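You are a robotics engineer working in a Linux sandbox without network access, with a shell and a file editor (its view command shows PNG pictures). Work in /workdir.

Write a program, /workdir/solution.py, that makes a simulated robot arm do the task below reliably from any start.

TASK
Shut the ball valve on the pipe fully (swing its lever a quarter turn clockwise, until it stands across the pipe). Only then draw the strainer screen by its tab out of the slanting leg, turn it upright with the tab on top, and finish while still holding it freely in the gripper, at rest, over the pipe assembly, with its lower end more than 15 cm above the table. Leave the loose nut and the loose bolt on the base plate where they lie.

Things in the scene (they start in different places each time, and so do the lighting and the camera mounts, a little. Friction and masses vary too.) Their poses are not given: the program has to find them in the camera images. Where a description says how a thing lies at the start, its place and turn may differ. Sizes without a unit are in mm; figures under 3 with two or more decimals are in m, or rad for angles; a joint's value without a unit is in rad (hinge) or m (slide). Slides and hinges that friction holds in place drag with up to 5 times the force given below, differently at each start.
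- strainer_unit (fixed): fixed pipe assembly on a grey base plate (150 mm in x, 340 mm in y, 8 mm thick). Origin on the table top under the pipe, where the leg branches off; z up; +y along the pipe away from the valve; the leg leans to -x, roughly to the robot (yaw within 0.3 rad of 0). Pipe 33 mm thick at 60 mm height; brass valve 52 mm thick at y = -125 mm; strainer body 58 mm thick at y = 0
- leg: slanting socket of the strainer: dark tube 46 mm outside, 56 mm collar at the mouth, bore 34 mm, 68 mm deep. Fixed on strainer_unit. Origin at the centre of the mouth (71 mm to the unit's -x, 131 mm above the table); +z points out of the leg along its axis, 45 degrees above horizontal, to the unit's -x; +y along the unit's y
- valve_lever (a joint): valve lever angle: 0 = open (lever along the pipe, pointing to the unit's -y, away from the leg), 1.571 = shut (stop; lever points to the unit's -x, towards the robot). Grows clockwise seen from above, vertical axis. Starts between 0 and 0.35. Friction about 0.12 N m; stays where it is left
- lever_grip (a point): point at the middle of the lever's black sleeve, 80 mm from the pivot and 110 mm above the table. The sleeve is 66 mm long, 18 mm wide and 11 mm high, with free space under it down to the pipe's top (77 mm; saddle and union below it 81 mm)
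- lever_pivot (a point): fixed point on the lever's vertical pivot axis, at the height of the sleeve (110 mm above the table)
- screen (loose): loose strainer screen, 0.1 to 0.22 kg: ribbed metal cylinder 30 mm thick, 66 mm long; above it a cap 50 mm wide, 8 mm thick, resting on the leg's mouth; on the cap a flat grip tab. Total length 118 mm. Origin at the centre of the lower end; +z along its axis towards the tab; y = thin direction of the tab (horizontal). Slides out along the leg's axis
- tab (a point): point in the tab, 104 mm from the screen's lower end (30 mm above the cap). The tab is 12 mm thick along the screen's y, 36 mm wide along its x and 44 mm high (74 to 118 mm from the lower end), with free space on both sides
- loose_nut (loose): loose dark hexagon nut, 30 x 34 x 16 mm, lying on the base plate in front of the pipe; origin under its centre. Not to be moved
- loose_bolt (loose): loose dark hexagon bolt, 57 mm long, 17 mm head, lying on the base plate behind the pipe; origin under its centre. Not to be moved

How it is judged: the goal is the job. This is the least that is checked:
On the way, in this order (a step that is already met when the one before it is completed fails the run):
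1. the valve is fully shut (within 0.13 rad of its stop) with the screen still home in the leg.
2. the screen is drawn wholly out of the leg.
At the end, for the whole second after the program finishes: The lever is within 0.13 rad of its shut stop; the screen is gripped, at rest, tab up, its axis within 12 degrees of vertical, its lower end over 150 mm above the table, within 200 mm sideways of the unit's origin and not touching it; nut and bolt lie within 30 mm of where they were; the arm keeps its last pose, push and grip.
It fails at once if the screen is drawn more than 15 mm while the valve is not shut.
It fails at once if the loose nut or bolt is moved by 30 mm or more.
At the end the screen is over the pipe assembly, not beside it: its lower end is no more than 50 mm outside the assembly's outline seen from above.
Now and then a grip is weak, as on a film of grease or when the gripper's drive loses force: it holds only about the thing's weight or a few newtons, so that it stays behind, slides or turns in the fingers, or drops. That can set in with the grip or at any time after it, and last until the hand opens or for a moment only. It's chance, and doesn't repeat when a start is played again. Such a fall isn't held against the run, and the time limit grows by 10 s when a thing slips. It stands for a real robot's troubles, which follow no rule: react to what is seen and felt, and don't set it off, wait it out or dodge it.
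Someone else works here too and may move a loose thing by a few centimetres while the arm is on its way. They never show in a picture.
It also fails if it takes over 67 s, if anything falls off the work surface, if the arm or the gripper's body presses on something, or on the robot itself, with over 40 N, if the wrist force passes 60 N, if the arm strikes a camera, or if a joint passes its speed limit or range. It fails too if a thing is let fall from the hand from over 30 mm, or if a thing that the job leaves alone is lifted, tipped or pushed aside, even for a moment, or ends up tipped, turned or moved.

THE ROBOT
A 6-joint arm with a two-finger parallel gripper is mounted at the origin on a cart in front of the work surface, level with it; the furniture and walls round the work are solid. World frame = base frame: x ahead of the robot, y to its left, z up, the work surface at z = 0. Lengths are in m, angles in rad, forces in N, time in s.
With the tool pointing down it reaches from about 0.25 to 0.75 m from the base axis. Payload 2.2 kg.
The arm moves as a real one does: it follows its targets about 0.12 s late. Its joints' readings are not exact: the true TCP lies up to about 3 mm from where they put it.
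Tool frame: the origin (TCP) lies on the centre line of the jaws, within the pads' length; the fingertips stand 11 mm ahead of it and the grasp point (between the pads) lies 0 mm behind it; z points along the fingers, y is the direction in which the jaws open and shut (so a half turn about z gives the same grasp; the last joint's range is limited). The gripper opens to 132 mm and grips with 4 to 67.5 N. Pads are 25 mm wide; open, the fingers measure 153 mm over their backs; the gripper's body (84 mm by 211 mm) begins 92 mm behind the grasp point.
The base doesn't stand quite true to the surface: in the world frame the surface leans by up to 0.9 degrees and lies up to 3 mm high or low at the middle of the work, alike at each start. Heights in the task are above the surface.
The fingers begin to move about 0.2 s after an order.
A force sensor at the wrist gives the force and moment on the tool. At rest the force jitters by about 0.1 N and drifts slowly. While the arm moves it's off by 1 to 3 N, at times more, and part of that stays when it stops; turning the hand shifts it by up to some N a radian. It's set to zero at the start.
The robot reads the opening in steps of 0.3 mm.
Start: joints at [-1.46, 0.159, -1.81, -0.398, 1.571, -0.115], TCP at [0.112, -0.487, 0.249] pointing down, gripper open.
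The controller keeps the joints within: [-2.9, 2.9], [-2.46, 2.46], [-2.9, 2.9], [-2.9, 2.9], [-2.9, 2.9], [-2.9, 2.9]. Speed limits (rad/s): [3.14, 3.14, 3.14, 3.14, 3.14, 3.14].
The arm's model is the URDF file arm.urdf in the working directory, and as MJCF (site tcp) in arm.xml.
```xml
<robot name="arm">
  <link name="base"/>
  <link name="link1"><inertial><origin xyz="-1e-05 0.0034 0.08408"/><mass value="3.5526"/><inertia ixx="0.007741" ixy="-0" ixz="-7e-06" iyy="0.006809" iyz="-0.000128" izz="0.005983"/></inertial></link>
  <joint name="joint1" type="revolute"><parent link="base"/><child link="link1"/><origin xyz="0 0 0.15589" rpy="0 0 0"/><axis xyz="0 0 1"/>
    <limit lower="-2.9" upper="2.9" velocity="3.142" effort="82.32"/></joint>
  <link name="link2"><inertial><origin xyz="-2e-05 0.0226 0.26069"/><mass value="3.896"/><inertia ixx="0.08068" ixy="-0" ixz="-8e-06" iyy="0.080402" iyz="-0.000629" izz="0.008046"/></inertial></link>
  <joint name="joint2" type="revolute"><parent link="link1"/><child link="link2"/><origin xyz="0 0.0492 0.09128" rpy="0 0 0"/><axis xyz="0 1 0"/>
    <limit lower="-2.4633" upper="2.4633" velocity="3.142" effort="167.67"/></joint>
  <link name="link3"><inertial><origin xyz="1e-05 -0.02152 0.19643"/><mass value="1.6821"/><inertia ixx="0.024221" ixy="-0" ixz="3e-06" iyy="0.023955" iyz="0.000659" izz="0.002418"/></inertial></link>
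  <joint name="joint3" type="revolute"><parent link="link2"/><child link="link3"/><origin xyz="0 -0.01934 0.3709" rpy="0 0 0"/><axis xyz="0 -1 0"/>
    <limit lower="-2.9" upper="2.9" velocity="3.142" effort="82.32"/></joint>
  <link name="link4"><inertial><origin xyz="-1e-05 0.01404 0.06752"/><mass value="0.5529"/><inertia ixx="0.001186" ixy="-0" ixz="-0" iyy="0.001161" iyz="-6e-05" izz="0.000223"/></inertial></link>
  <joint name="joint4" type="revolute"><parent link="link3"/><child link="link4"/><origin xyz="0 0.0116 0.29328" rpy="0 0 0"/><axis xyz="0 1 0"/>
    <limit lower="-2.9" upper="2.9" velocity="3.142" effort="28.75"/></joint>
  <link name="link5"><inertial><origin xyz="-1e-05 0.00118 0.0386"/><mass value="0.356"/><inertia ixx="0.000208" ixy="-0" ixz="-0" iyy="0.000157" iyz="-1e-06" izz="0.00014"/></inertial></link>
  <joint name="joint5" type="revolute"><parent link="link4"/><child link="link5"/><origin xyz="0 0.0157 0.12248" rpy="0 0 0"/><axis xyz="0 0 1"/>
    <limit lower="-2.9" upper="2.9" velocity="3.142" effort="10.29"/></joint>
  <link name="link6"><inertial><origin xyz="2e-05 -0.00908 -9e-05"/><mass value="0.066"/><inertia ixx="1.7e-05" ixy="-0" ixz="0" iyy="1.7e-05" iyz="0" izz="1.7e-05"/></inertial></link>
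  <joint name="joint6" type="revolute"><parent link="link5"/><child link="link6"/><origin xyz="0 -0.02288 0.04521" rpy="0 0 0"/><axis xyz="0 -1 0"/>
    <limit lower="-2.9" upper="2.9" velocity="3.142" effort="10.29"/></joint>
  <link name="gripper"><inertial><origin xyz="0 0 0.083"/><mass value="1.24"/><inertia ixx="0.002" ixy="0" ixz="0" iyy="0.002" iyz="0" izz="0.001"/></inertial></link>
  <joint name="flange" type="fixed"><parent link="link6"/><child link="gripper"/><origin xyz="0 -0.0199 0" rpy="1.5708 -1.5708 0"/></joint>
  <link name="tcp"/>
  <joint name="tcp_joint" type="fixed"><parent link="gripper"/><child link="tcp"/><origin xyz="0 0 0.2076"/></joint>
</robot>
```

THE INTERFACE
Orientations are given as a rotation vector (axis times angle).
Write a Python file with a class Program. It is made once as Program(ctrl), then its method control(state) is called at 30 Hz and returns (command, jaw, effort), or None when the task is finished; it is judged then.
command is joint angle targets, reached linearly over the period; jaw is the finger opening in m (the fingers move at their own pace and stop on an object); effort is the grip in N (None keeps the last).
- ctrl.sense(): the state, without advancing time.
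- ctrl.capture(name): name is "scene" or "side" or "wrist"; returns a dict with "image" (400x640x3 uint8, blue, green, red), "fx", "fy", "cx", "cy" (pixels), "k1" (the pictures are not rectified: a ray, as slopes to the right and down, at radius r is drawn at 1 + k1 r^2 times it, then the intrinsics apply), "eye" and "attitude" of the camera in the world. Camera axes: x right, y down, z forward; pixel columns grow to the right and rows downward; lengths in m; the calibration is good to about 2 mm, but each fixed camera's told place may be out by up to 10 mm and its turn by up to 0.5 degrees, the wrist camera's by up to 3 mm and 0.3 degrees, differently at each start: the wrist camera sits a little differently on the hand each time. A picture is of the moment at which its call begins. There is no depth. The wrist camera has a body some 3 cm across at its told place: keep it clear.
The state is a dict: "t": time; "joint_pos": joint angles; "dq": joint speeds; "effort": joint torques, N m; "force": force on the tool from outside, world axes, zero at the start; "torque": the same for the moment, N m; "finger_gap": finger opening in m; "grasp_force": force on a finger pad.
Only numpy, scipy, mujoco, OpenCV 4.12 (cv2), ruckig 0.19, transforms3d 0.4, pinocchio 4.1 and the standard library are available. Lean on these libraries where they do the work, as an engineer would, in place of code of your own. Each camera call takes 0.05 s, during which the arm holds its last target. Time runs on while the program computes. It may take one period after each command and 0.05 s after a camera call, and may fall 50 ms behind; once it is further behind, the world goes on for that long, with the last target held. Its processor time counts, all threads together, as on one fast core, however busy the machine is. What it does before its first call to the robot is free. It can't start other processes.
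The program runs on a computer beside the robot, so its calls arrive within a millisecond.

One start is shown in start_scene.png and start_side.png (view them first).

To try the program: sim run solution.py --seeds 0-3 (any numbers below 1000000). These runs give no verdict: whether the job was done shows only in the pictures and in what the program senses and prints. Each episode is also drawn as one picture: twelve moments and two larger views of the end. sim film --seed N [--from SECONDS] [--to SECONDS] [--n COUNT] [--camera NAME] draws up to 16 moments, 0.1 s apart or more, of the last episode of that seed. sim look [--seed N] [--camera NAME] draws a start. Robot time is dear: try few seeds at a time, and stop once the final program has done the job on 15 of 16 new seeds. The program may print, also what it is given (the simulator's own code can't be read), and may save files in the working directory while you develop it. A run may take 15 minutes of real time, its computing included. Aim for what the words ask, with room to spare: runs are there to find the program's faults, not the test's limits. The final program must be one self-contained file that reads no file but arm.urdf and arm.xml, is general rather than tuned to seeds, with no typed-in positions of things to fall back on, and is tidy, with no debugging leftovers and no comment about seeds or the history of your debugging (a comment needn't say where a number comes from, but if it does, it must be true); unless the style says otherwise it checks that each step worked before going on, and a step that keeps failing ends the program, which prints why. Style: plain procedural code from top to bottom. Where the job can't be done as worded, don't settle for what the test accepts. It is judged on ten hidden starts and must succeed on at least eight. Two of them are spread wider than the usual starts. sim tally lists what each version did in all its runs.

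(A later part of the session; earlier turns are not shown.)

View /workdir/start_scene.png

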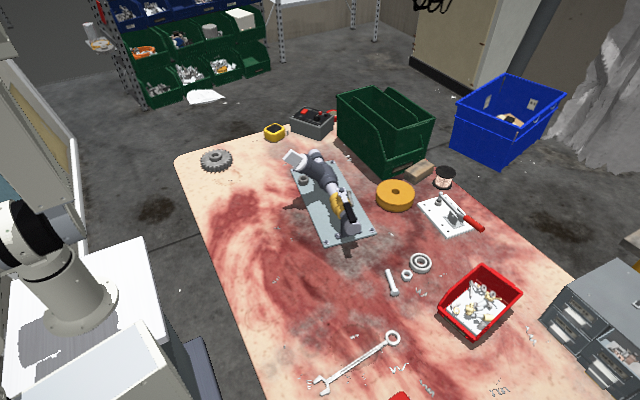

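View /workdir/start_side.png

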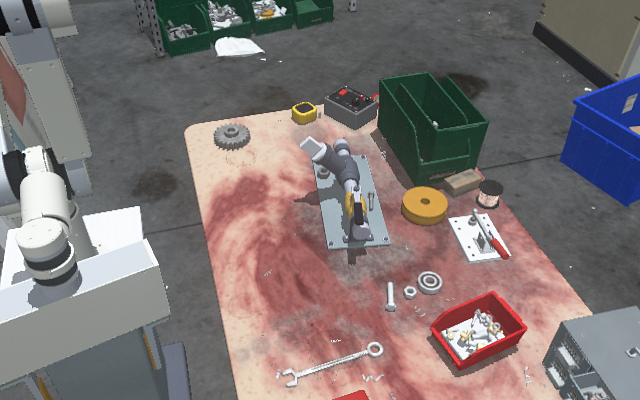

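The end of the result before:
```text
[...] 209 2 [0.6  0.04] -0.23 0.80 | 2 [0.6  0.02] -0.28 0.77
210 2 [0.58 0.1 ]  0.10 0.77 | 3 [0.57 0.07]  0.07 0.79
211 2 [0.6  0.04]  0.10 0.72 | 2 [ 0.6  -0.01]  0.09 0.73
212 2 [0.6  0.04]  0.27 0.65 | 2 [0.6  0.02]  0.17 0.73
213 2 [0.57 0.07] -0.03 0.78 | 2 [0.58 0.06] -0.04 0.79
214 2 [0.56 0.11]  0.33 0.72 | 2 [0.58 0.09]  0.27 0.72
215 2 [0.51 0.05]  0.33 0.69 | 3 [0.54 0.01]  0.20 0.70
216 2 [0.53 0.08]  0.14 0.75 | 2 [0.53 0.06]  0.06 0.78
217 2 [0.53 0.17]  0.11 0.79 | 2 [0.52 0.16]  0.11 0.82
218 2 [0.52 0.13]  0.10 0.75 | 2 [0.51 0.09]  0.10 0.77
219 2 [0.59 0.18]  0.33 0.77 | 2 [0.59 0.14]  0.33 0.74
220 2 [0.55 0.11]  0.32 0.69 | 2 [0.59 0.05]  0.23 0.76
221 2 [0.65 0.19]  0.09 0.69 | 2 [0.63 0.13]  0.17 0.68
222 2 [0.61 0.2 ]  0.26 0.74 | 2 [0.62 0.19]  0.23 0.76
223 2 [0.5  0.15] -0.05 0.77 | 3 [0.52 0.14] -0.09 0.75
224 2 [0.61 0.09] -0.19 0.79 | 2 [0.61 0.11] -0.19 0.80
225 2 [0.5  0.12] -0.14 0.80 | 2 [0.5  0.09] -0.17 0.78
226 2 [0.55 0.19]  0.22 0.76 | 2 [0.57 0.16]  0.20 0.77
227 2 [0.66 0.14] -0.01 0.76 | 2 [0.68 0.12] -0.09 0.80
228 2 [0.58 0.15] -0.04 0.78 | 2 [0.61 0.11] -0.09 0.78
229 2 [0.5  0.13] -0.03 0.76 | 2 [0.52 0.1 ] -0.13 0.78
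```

```bash
cd /workdir; sim run solution.py --seeds 1000-1007
```

```text
seed 1000: ran (26.82 s, 1.81 s of it while the program computed)
  peaks (forces smoothed over 0.04 s; joint_speed as a share of its limit): {'wrist_N': 26.33, 'joint_speed': 0.48}
  printed:
    Valve shut: lever seen at 1.576 rad.
    Done: screen held 2.6 degrees from upright, its lower end 191 mm above the table.
seed 1001: ran (26.42 s, 1.84 s of it while the program computed)
  peaks (forces smoothed over 0.04 s; joint_speed as a share of its limit): {'wrist_N': 20.08, 'joint_speed': 0.48}
  printed:
    Valve shut: lever seen at 1.571 rad.
    Done: screen held 0.8 degrees from upright, its lower end 188 mm above the table.
seed 1002: ran (26.42 s, 2.13 s of it while the program computed)
  peaks (forces smoothed over 0.04 s; joint_speed as a share of its limit): {'wrist_N': 15.22, 'joint_speed': 0.48}
  printed:
    Valve shut: lever seen at 1.574 rad.
    Done: screen held 0.8 degrees from upright, its lower end 184 mm above the table.
seed 1003: ran (26.41 s, 1.86 s of it while the program computed)
  peaks (forces smoothed over 0.04 s; joint_speed as a share of its limit): {'wrist_N': 13.78, 'joint_speed': 0.48}
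  printed:
    Valve shut: lever seen at 1.575 rad.
    Done: screen held 1.8 degrees from upright, its lower end 184 mm above the table.
seed 1004: ran (26.37 s, 1.79 s of it while the program computed)
  peaks (forces smoothed over 0.04 s; joint_speed as a share of its limit): {'wrist_N': 14.15, 'joint_speed': 0.48}
  printed:
    Valve shut: lever seen at 1.578 rad.
    Done: screen held 1.0 degrees from upright, its lower end 186 mm above the table.
seed 1005: ran (26.91 s, 1.96 s of it while the program computed)
  peaks (forces smoothed over 0.04 s; joint_speed as a share of its limit): {'wrist_N': 18.87, 'joint_speed': 0.48}
  printed:
    Valve shut: lever seen at 1.576 rad.
    Done: screen held 0.5 degrees from upright, its lower end 185 mm above the table.
seed 1006: ran (26.43 s, 1.78 s of it while the program computed)
  peaks (forces smoothed over 0.04 s; joint_speed as a share of its limit): {'wrist_N': 18.39, 'joint_speed': 0.48}
  printed:
    Valve shut: lever seen at 1.578 rad.
    Done: screen held 0.4 degrees from upright, its lower end 188 mm above the table.
seed 1007: ran (26.62 s, 2.0 s of it while the program computed)
  peaks (forces smoothed over 0.04 s; joint_speed as a share of its limit): {'wrist_N': 19.99, 'joint_speed': 0.48}
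  printed:
    Valve shut: lever seen at 1.576 rad.
    Done: screen held 0.6 degrees from upright, its lower end 184 mm above the table.
seed 1000 drawn, picture: /workdir/pics/film_36_1000.png
seed 1001 drawn, picture: /workdir/pics/film_36_1001.png
seed 1002 drawn, picture: /workdir/pics/film_36_1002.png
seed 1003 drawn, picture: /workdir/pics/film_36_1003.png
seed 1004 drawn, picture: /workdir/pics/film_36_1004.png
seed 1005 drawn, picture: /workdir/pics/film_36_1005.png
seed 1006 drawn, picture: /workdir/pics/film_36_1006.png
seed 1007 drawn, picture: /workdir/pics/film_36_1007.png
8 run
```

```bash
cd /workdir; cat > dev/ends.py <<'E'
import sys,cv2,numpy as np
I=[cv2.resize(cv2.imread(f)[675:],None,fx=.8,fy=.8,interpolation=cv2.INTER_AREA) for f in sys.argv[1:]]
cv2.imwrite('data/v.png',np.vstack([np.hstack(I[k:k+2]) for k in range(0,len(I),2)]))
E
python3 dev/ends.py pics/film_36_100?.png
```

View /workdir/data/v.png

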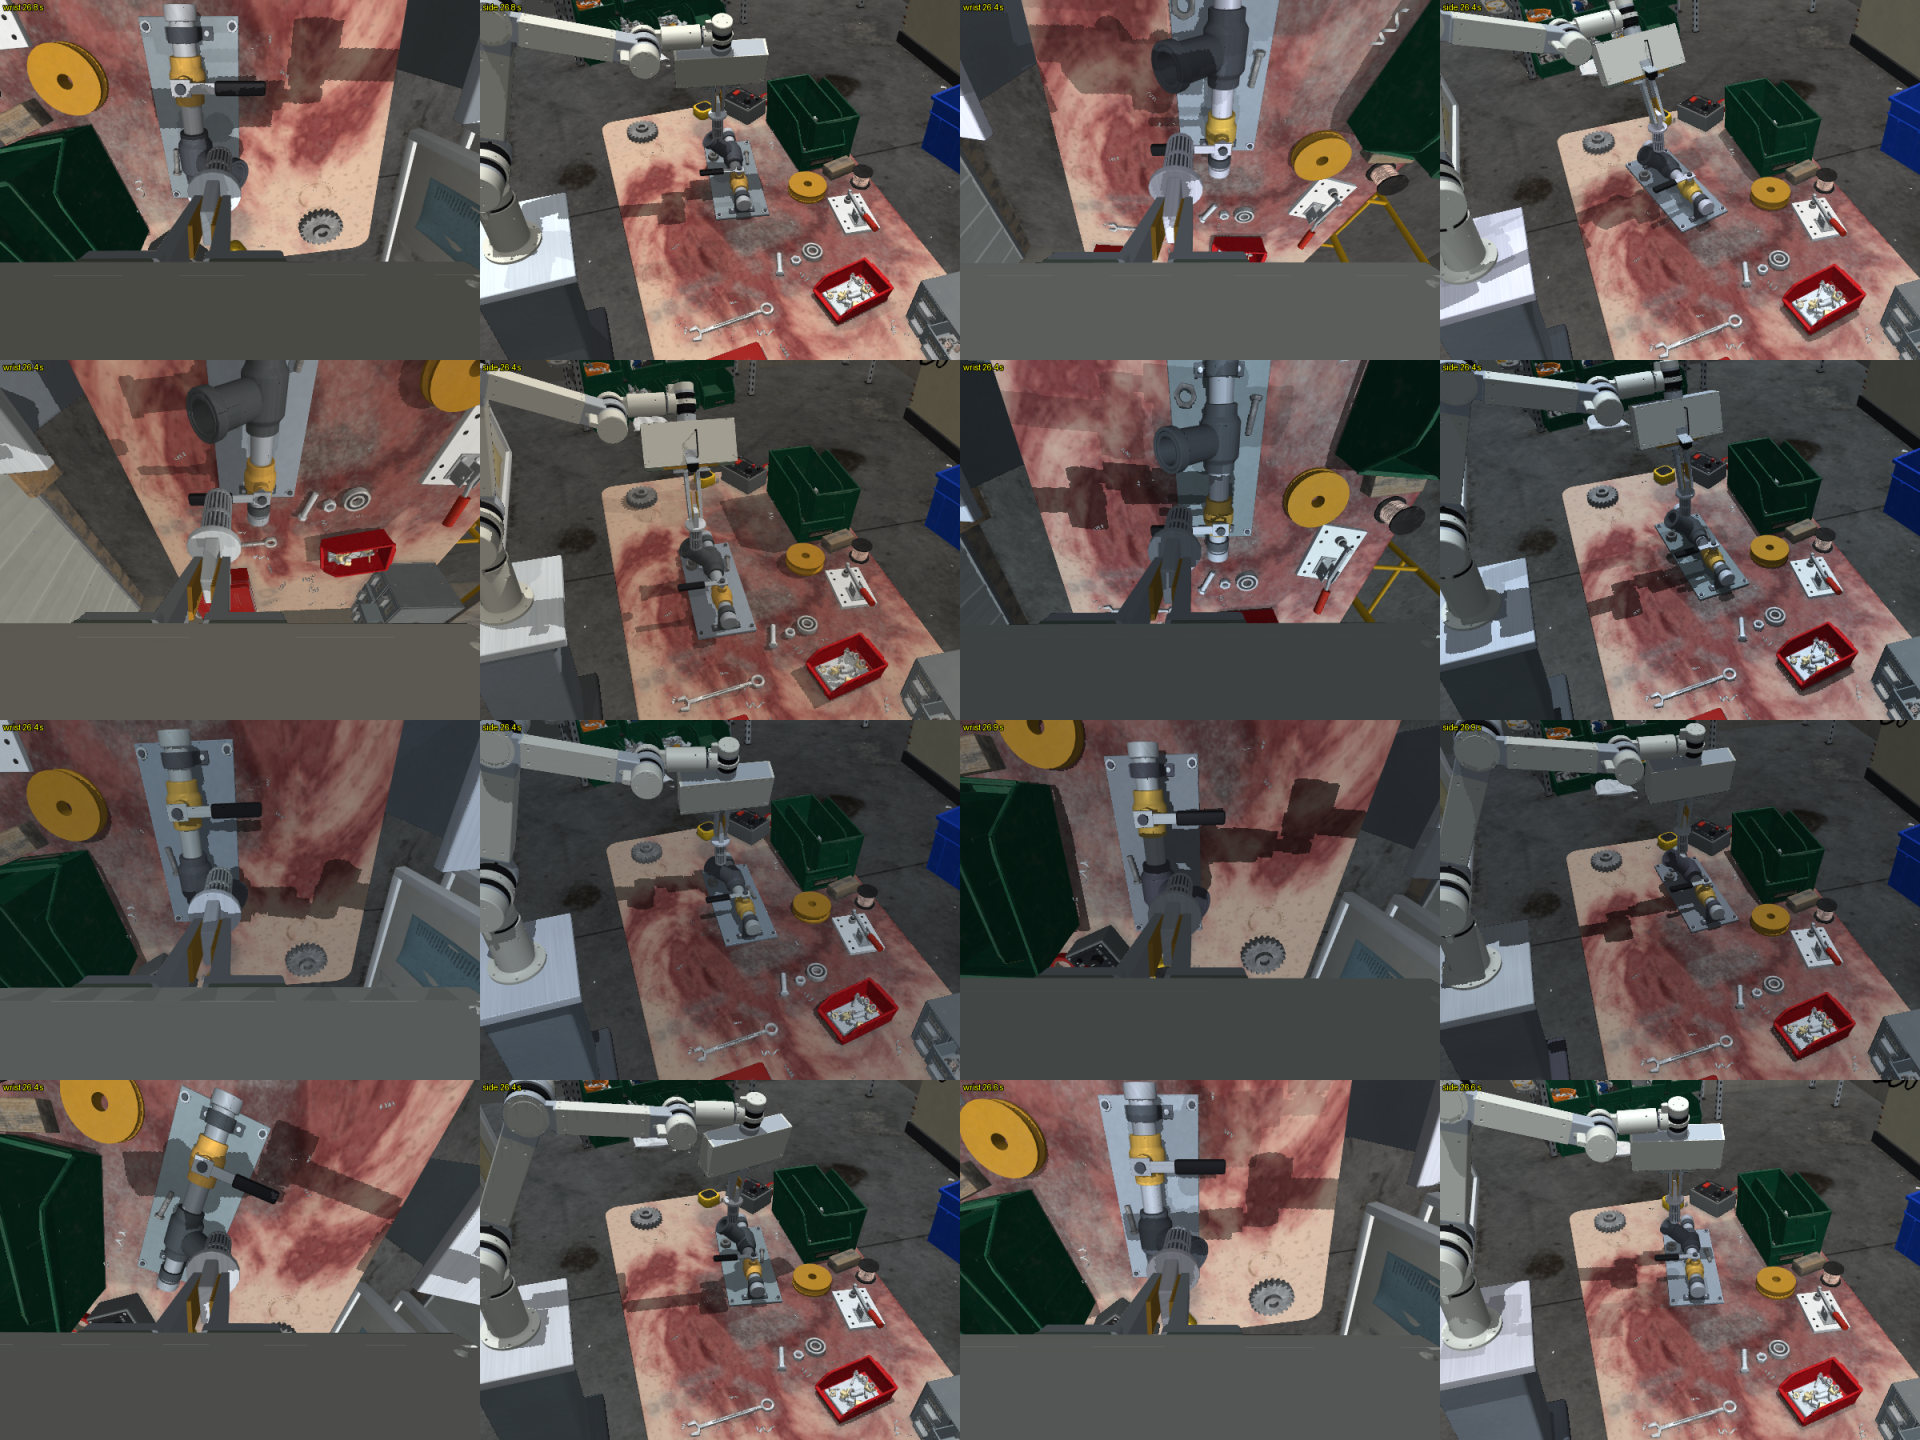

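```bash
cd /workdir; sim run solution.py --seeds 1008-1015 | tee data/b2.txt; python3 dev/ends.py $(grep -o '/workdir/pics/.*png' data/b2.txt)
```

View /workdir/data/v.png

```text
seed 1008: ran (27.64 s, 1.99 s of it while the program computed)
  peaks (forces smoothed over 0.04 s; joint_speed as a share of its limit): {'wrist_N': 16.77, 'joint_speed': 0.48}
  printed:
    Valve shut: lever seen at 1.573 rad.
    The screen has shifted in the fingers: correcting and looking again.
    Done: screen held 0.7 degrees from upright, its lower end 186 mm above the table.
seed 1009: ran (25.73 s, 2.12 s of it while the program computed)
  peaks (forces smoothed over 0.04 s; joint_speed as a share of its limit): {'wrist_N': 17.19, 'joint_speed': 0.48}
  printed:
    Valve shut: lever seen at 1.575 rad.
    Done: screen held 1.2 degrees from upright, its lower end 186 mm above the table.
seed 1010: ran (25.28 s, 1.77 s of it while the program computed)
  peaks (forces smoothed over 0.04 s; joint_speed as a share of its limit): {'wrist_N': 20.87, 'joint_speed': 0.48}
  printed:
    Valve shut: lever seen at 1.576 rad.
    Done: screen held 0.7 degrees from upright, its lower end 185 mm above the table.
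seed 1011: ran (26.28 s, 1.63 s of it while the program computed)
  peaks (forces smoothed over 0.04 s; joint_speed as a share of its limit): {'wrist_N': 18.65, 'joint_speed': 0.48}
  printed:
    Valve shut: lever seen at 1.573 rad.
    Done: screen held 0.4 degrees from upright, its lower end 184 mm above the table.
seed 1012: ran (59.52 s, 3.65 s of it while the program computed)
  peaks (forces smoothed over 0.04 s; joint_speed as a share of its limit): {'wrist_N': 14.75, 'joint_speed': 0.48}
  printed:
    Valve shut: lever seen at 1.575 rad.
    The grip is weak, or has slid to the tab's edge.
    Setting the screen down to grip it afresh.
    The screen is no longer where it was: looking for it again.
    The screen has shifted in the fingers: correcting and looking again.
    Done: screen held 0.7 degrees from upright, its lower end 186 mm above the table.
seed 1013: ran (26.39 s, 1.91 s of it while the program computed)
  peaks (forces smoothed over 0.04 s; joint_speed as a share of its limit): {'wrist_N': 16.59, 'joint_speed': 0.48}
  printed:
    Valve shut: lever seen at 1.567 rad.
    Done: screen held 2.6 degrees from upright, its lower end 191 mm above the table.
seed 1014: ran (25.72 s, 1.88 s of it while the program computed)
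  peaks (forces smoothed over 0.04 s; joint_speed as a share of its limit): {'wrist_N': 13.47, 'joint_speed': 0.48}
  printed:
    Valve shut: lever seen at 1.574 rad.
    Done: screen held 0.5 degrees from upright, its lower end 186 mm above the table.
seed 1015: ran (28.26 s, 2.17 s of it while the program computed)
  peaks (forces smoothed over 0.04 s; joint_speed as a share of its limit): {'wrist_N': 18.62, 'joint_speed': 0.48}
  printed:
    Valve shut: lever seen at 1.569 rad.
    The screen has shifted in the fingers: correcting and looking again.
    Done: screen held 2.2 degrees from upright, its lower end 184 mm above the table.
seed 1008 drawn, picture: /workdir/pics/film_44_1008.png
seed 1009 drawn, picture: /workdir/pics/film_44_1009.png
seed 1010 drawn, picture: /workdir/pics/film_44_1010.png
seed 1011 drawn, picture: /workdir/pics/film_44_1011.png
seed 1012 drawn, picture: /workdir/pics/film_44_1012.png
seed 1013 drawn, picture: /workdir/pics/film_44_1013.png
seed 1014 drawn, picture: /workdir/pics/film_44_1014.png
seed 1015 drawn, picture: /workdir/pics/film_44_1015.png
8 run
```

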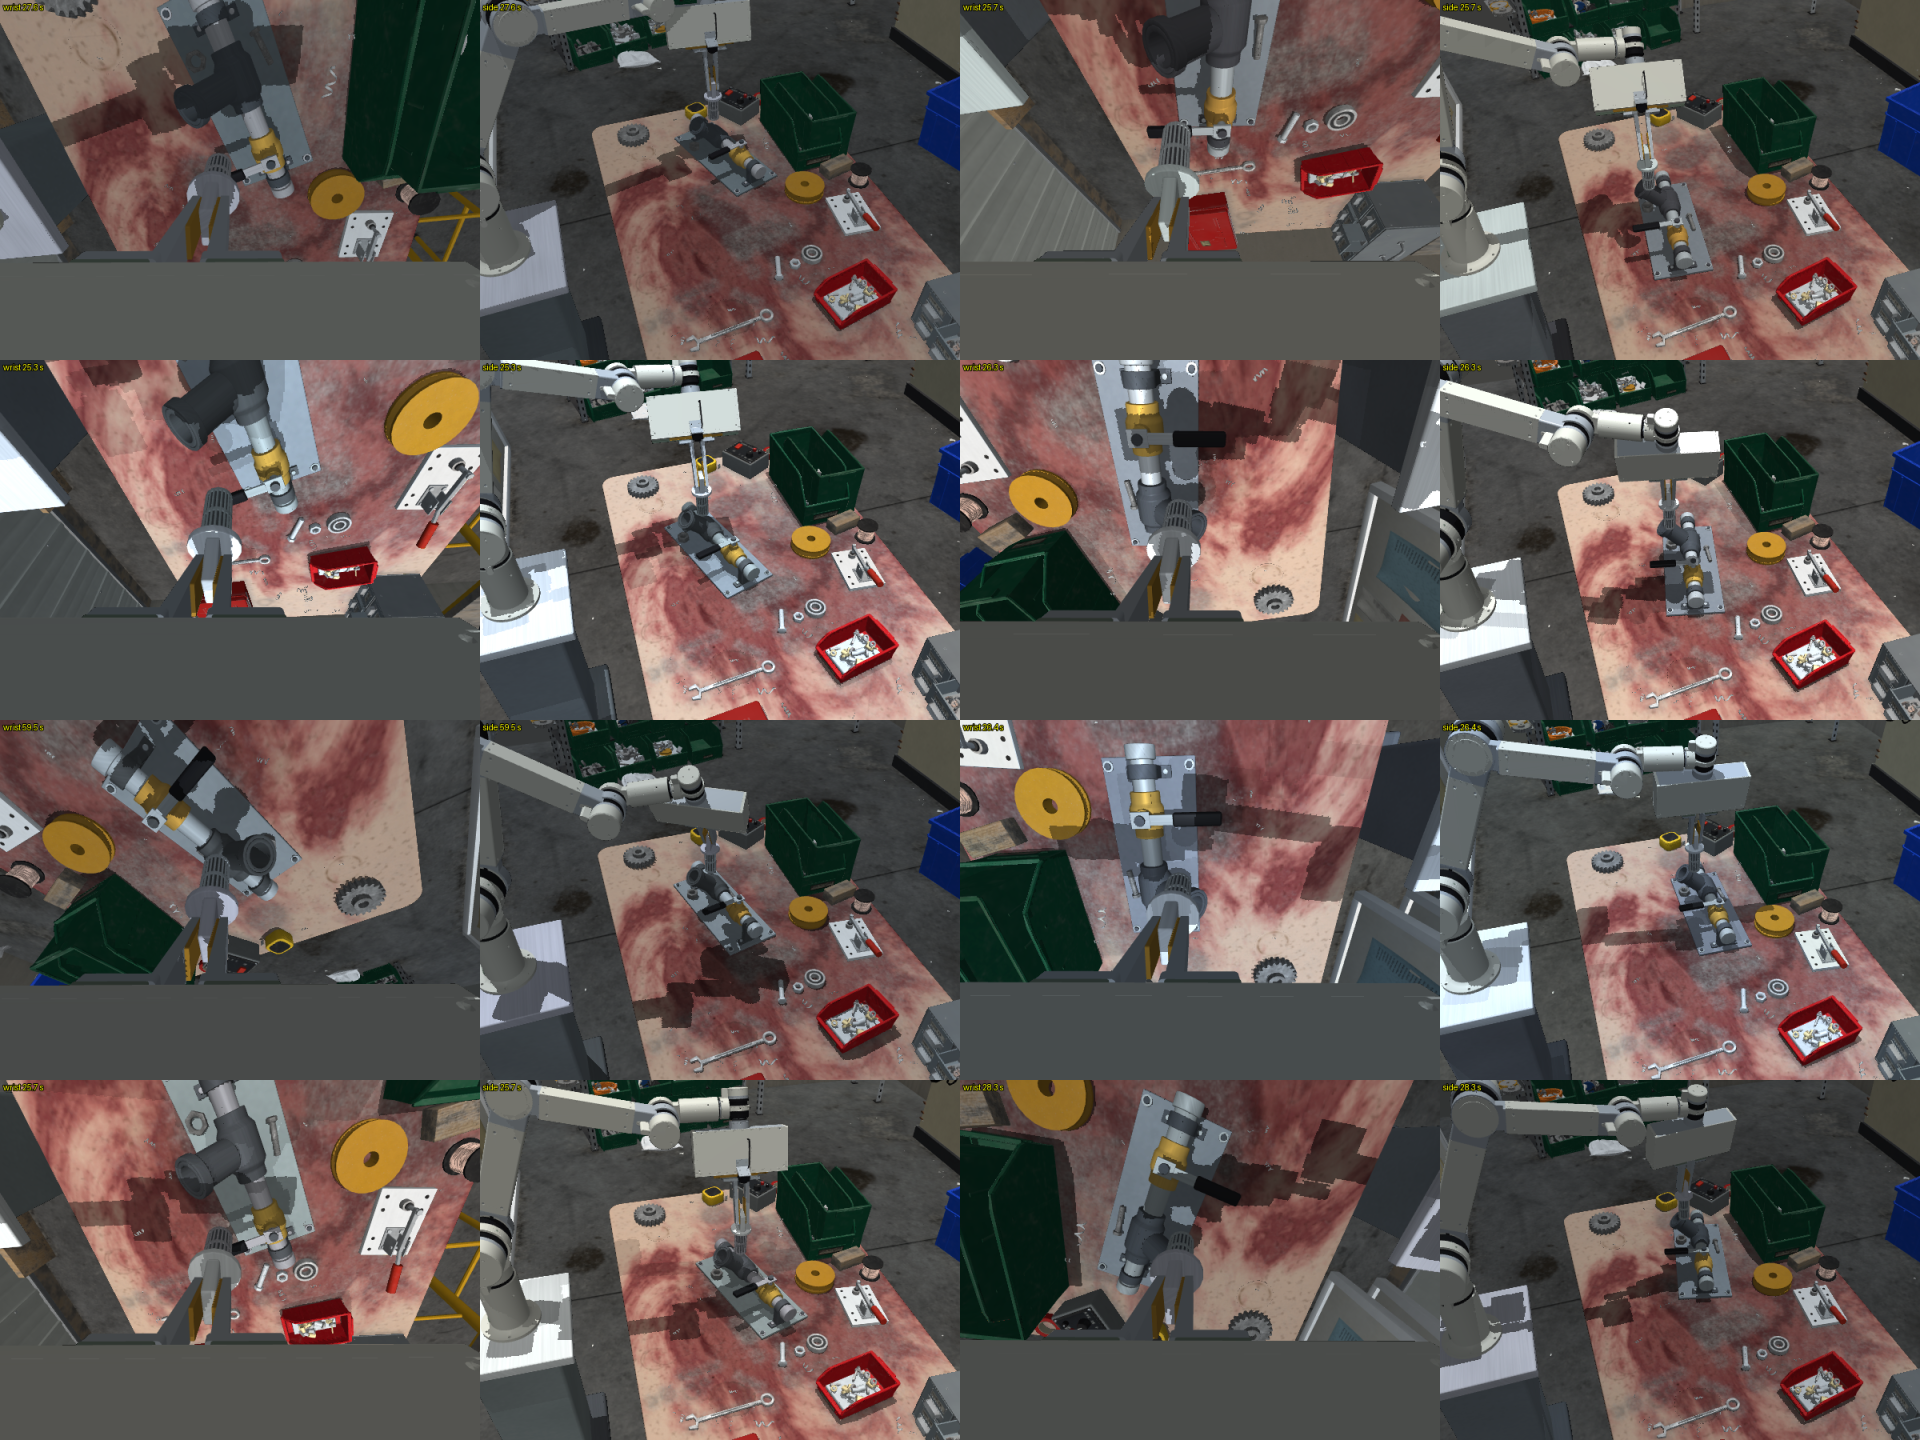

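```bash
cd /workdir; sim film --seed 1012 --from 22 --to 40 --n 16 --camera wrist; cp pics/$(ls -t pics | head -1) data/f1.png; sim film --seed 1012 --from 26 --to 58 --n 16 --camera side; cp pics/$(ls -t pics | head -1) data/f2.png; sim tally
```

View /workdir/data/f1.png

View /workdir/data/f2.png

```text
picture: /workdir/pics/part_1_1012.png
picture: /workdir/pics/part_2_1012.png
version 1, dev/probe0.py: 1 runs, on seeds 0; peak wrist force 0 N, highest fall 0 mm, largest shift of a thing to be left alone 0 mm
version 2, dev/probe1.py: 4 runs, on seeds 0-3; peak wrist force 2 N, highest fall 0 mm, largest shift of a thing to be left alone 0 mm
version 3, dev/logged.py: 2 runs, on seeds 0-1; peak wrist force 19 N, highest fall 0 mm, largest shift of a thing to be left alone 0 mm
version 4, dev/logged.py: 8 runs, on seeds 2-9; peak wrist force 21 N, highest fall 0 mm, largest shift of a thing to be left alone 0 mm
version 5, dev/inject_drop.py: 2 runs, on seeds 2-3; peak wrist force 17 N, highest fall 706 mm, largest shift of a thing to be left alone 0 mm
version 6, dev/inject_weak.py: 1 runs, on seeds 4; peak wrist force 21 N, highest fall 0 mm, largest shift of a thing to be left alone 0 mm
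version 7, dev/inject_drop.py: 4 runs, on seeds 10-13; peak wrist force 25 N, highest fall 134 mm, largest shift of a thing to be left alone 0 mm
version 8, dev/inject_drop.py: 4 runs, on seeds 13-16; peak wrist force 26 N, highest fall 113 mm, largest shift of a thing to be left alone 0 mm
version 9, dev/inject_weak.py: 2 runs, on seeds 17-18; peak wrist force 21 N, highest fall 0 mm, largest shift of a thing to be left alone 0 mm
version 10, solution.py as it stands: 16 runs, on seeds 1000-1015; peak wrist force 26 N, highest fall 41 mm, largest shift of a thing to be left alone 0 mm
```

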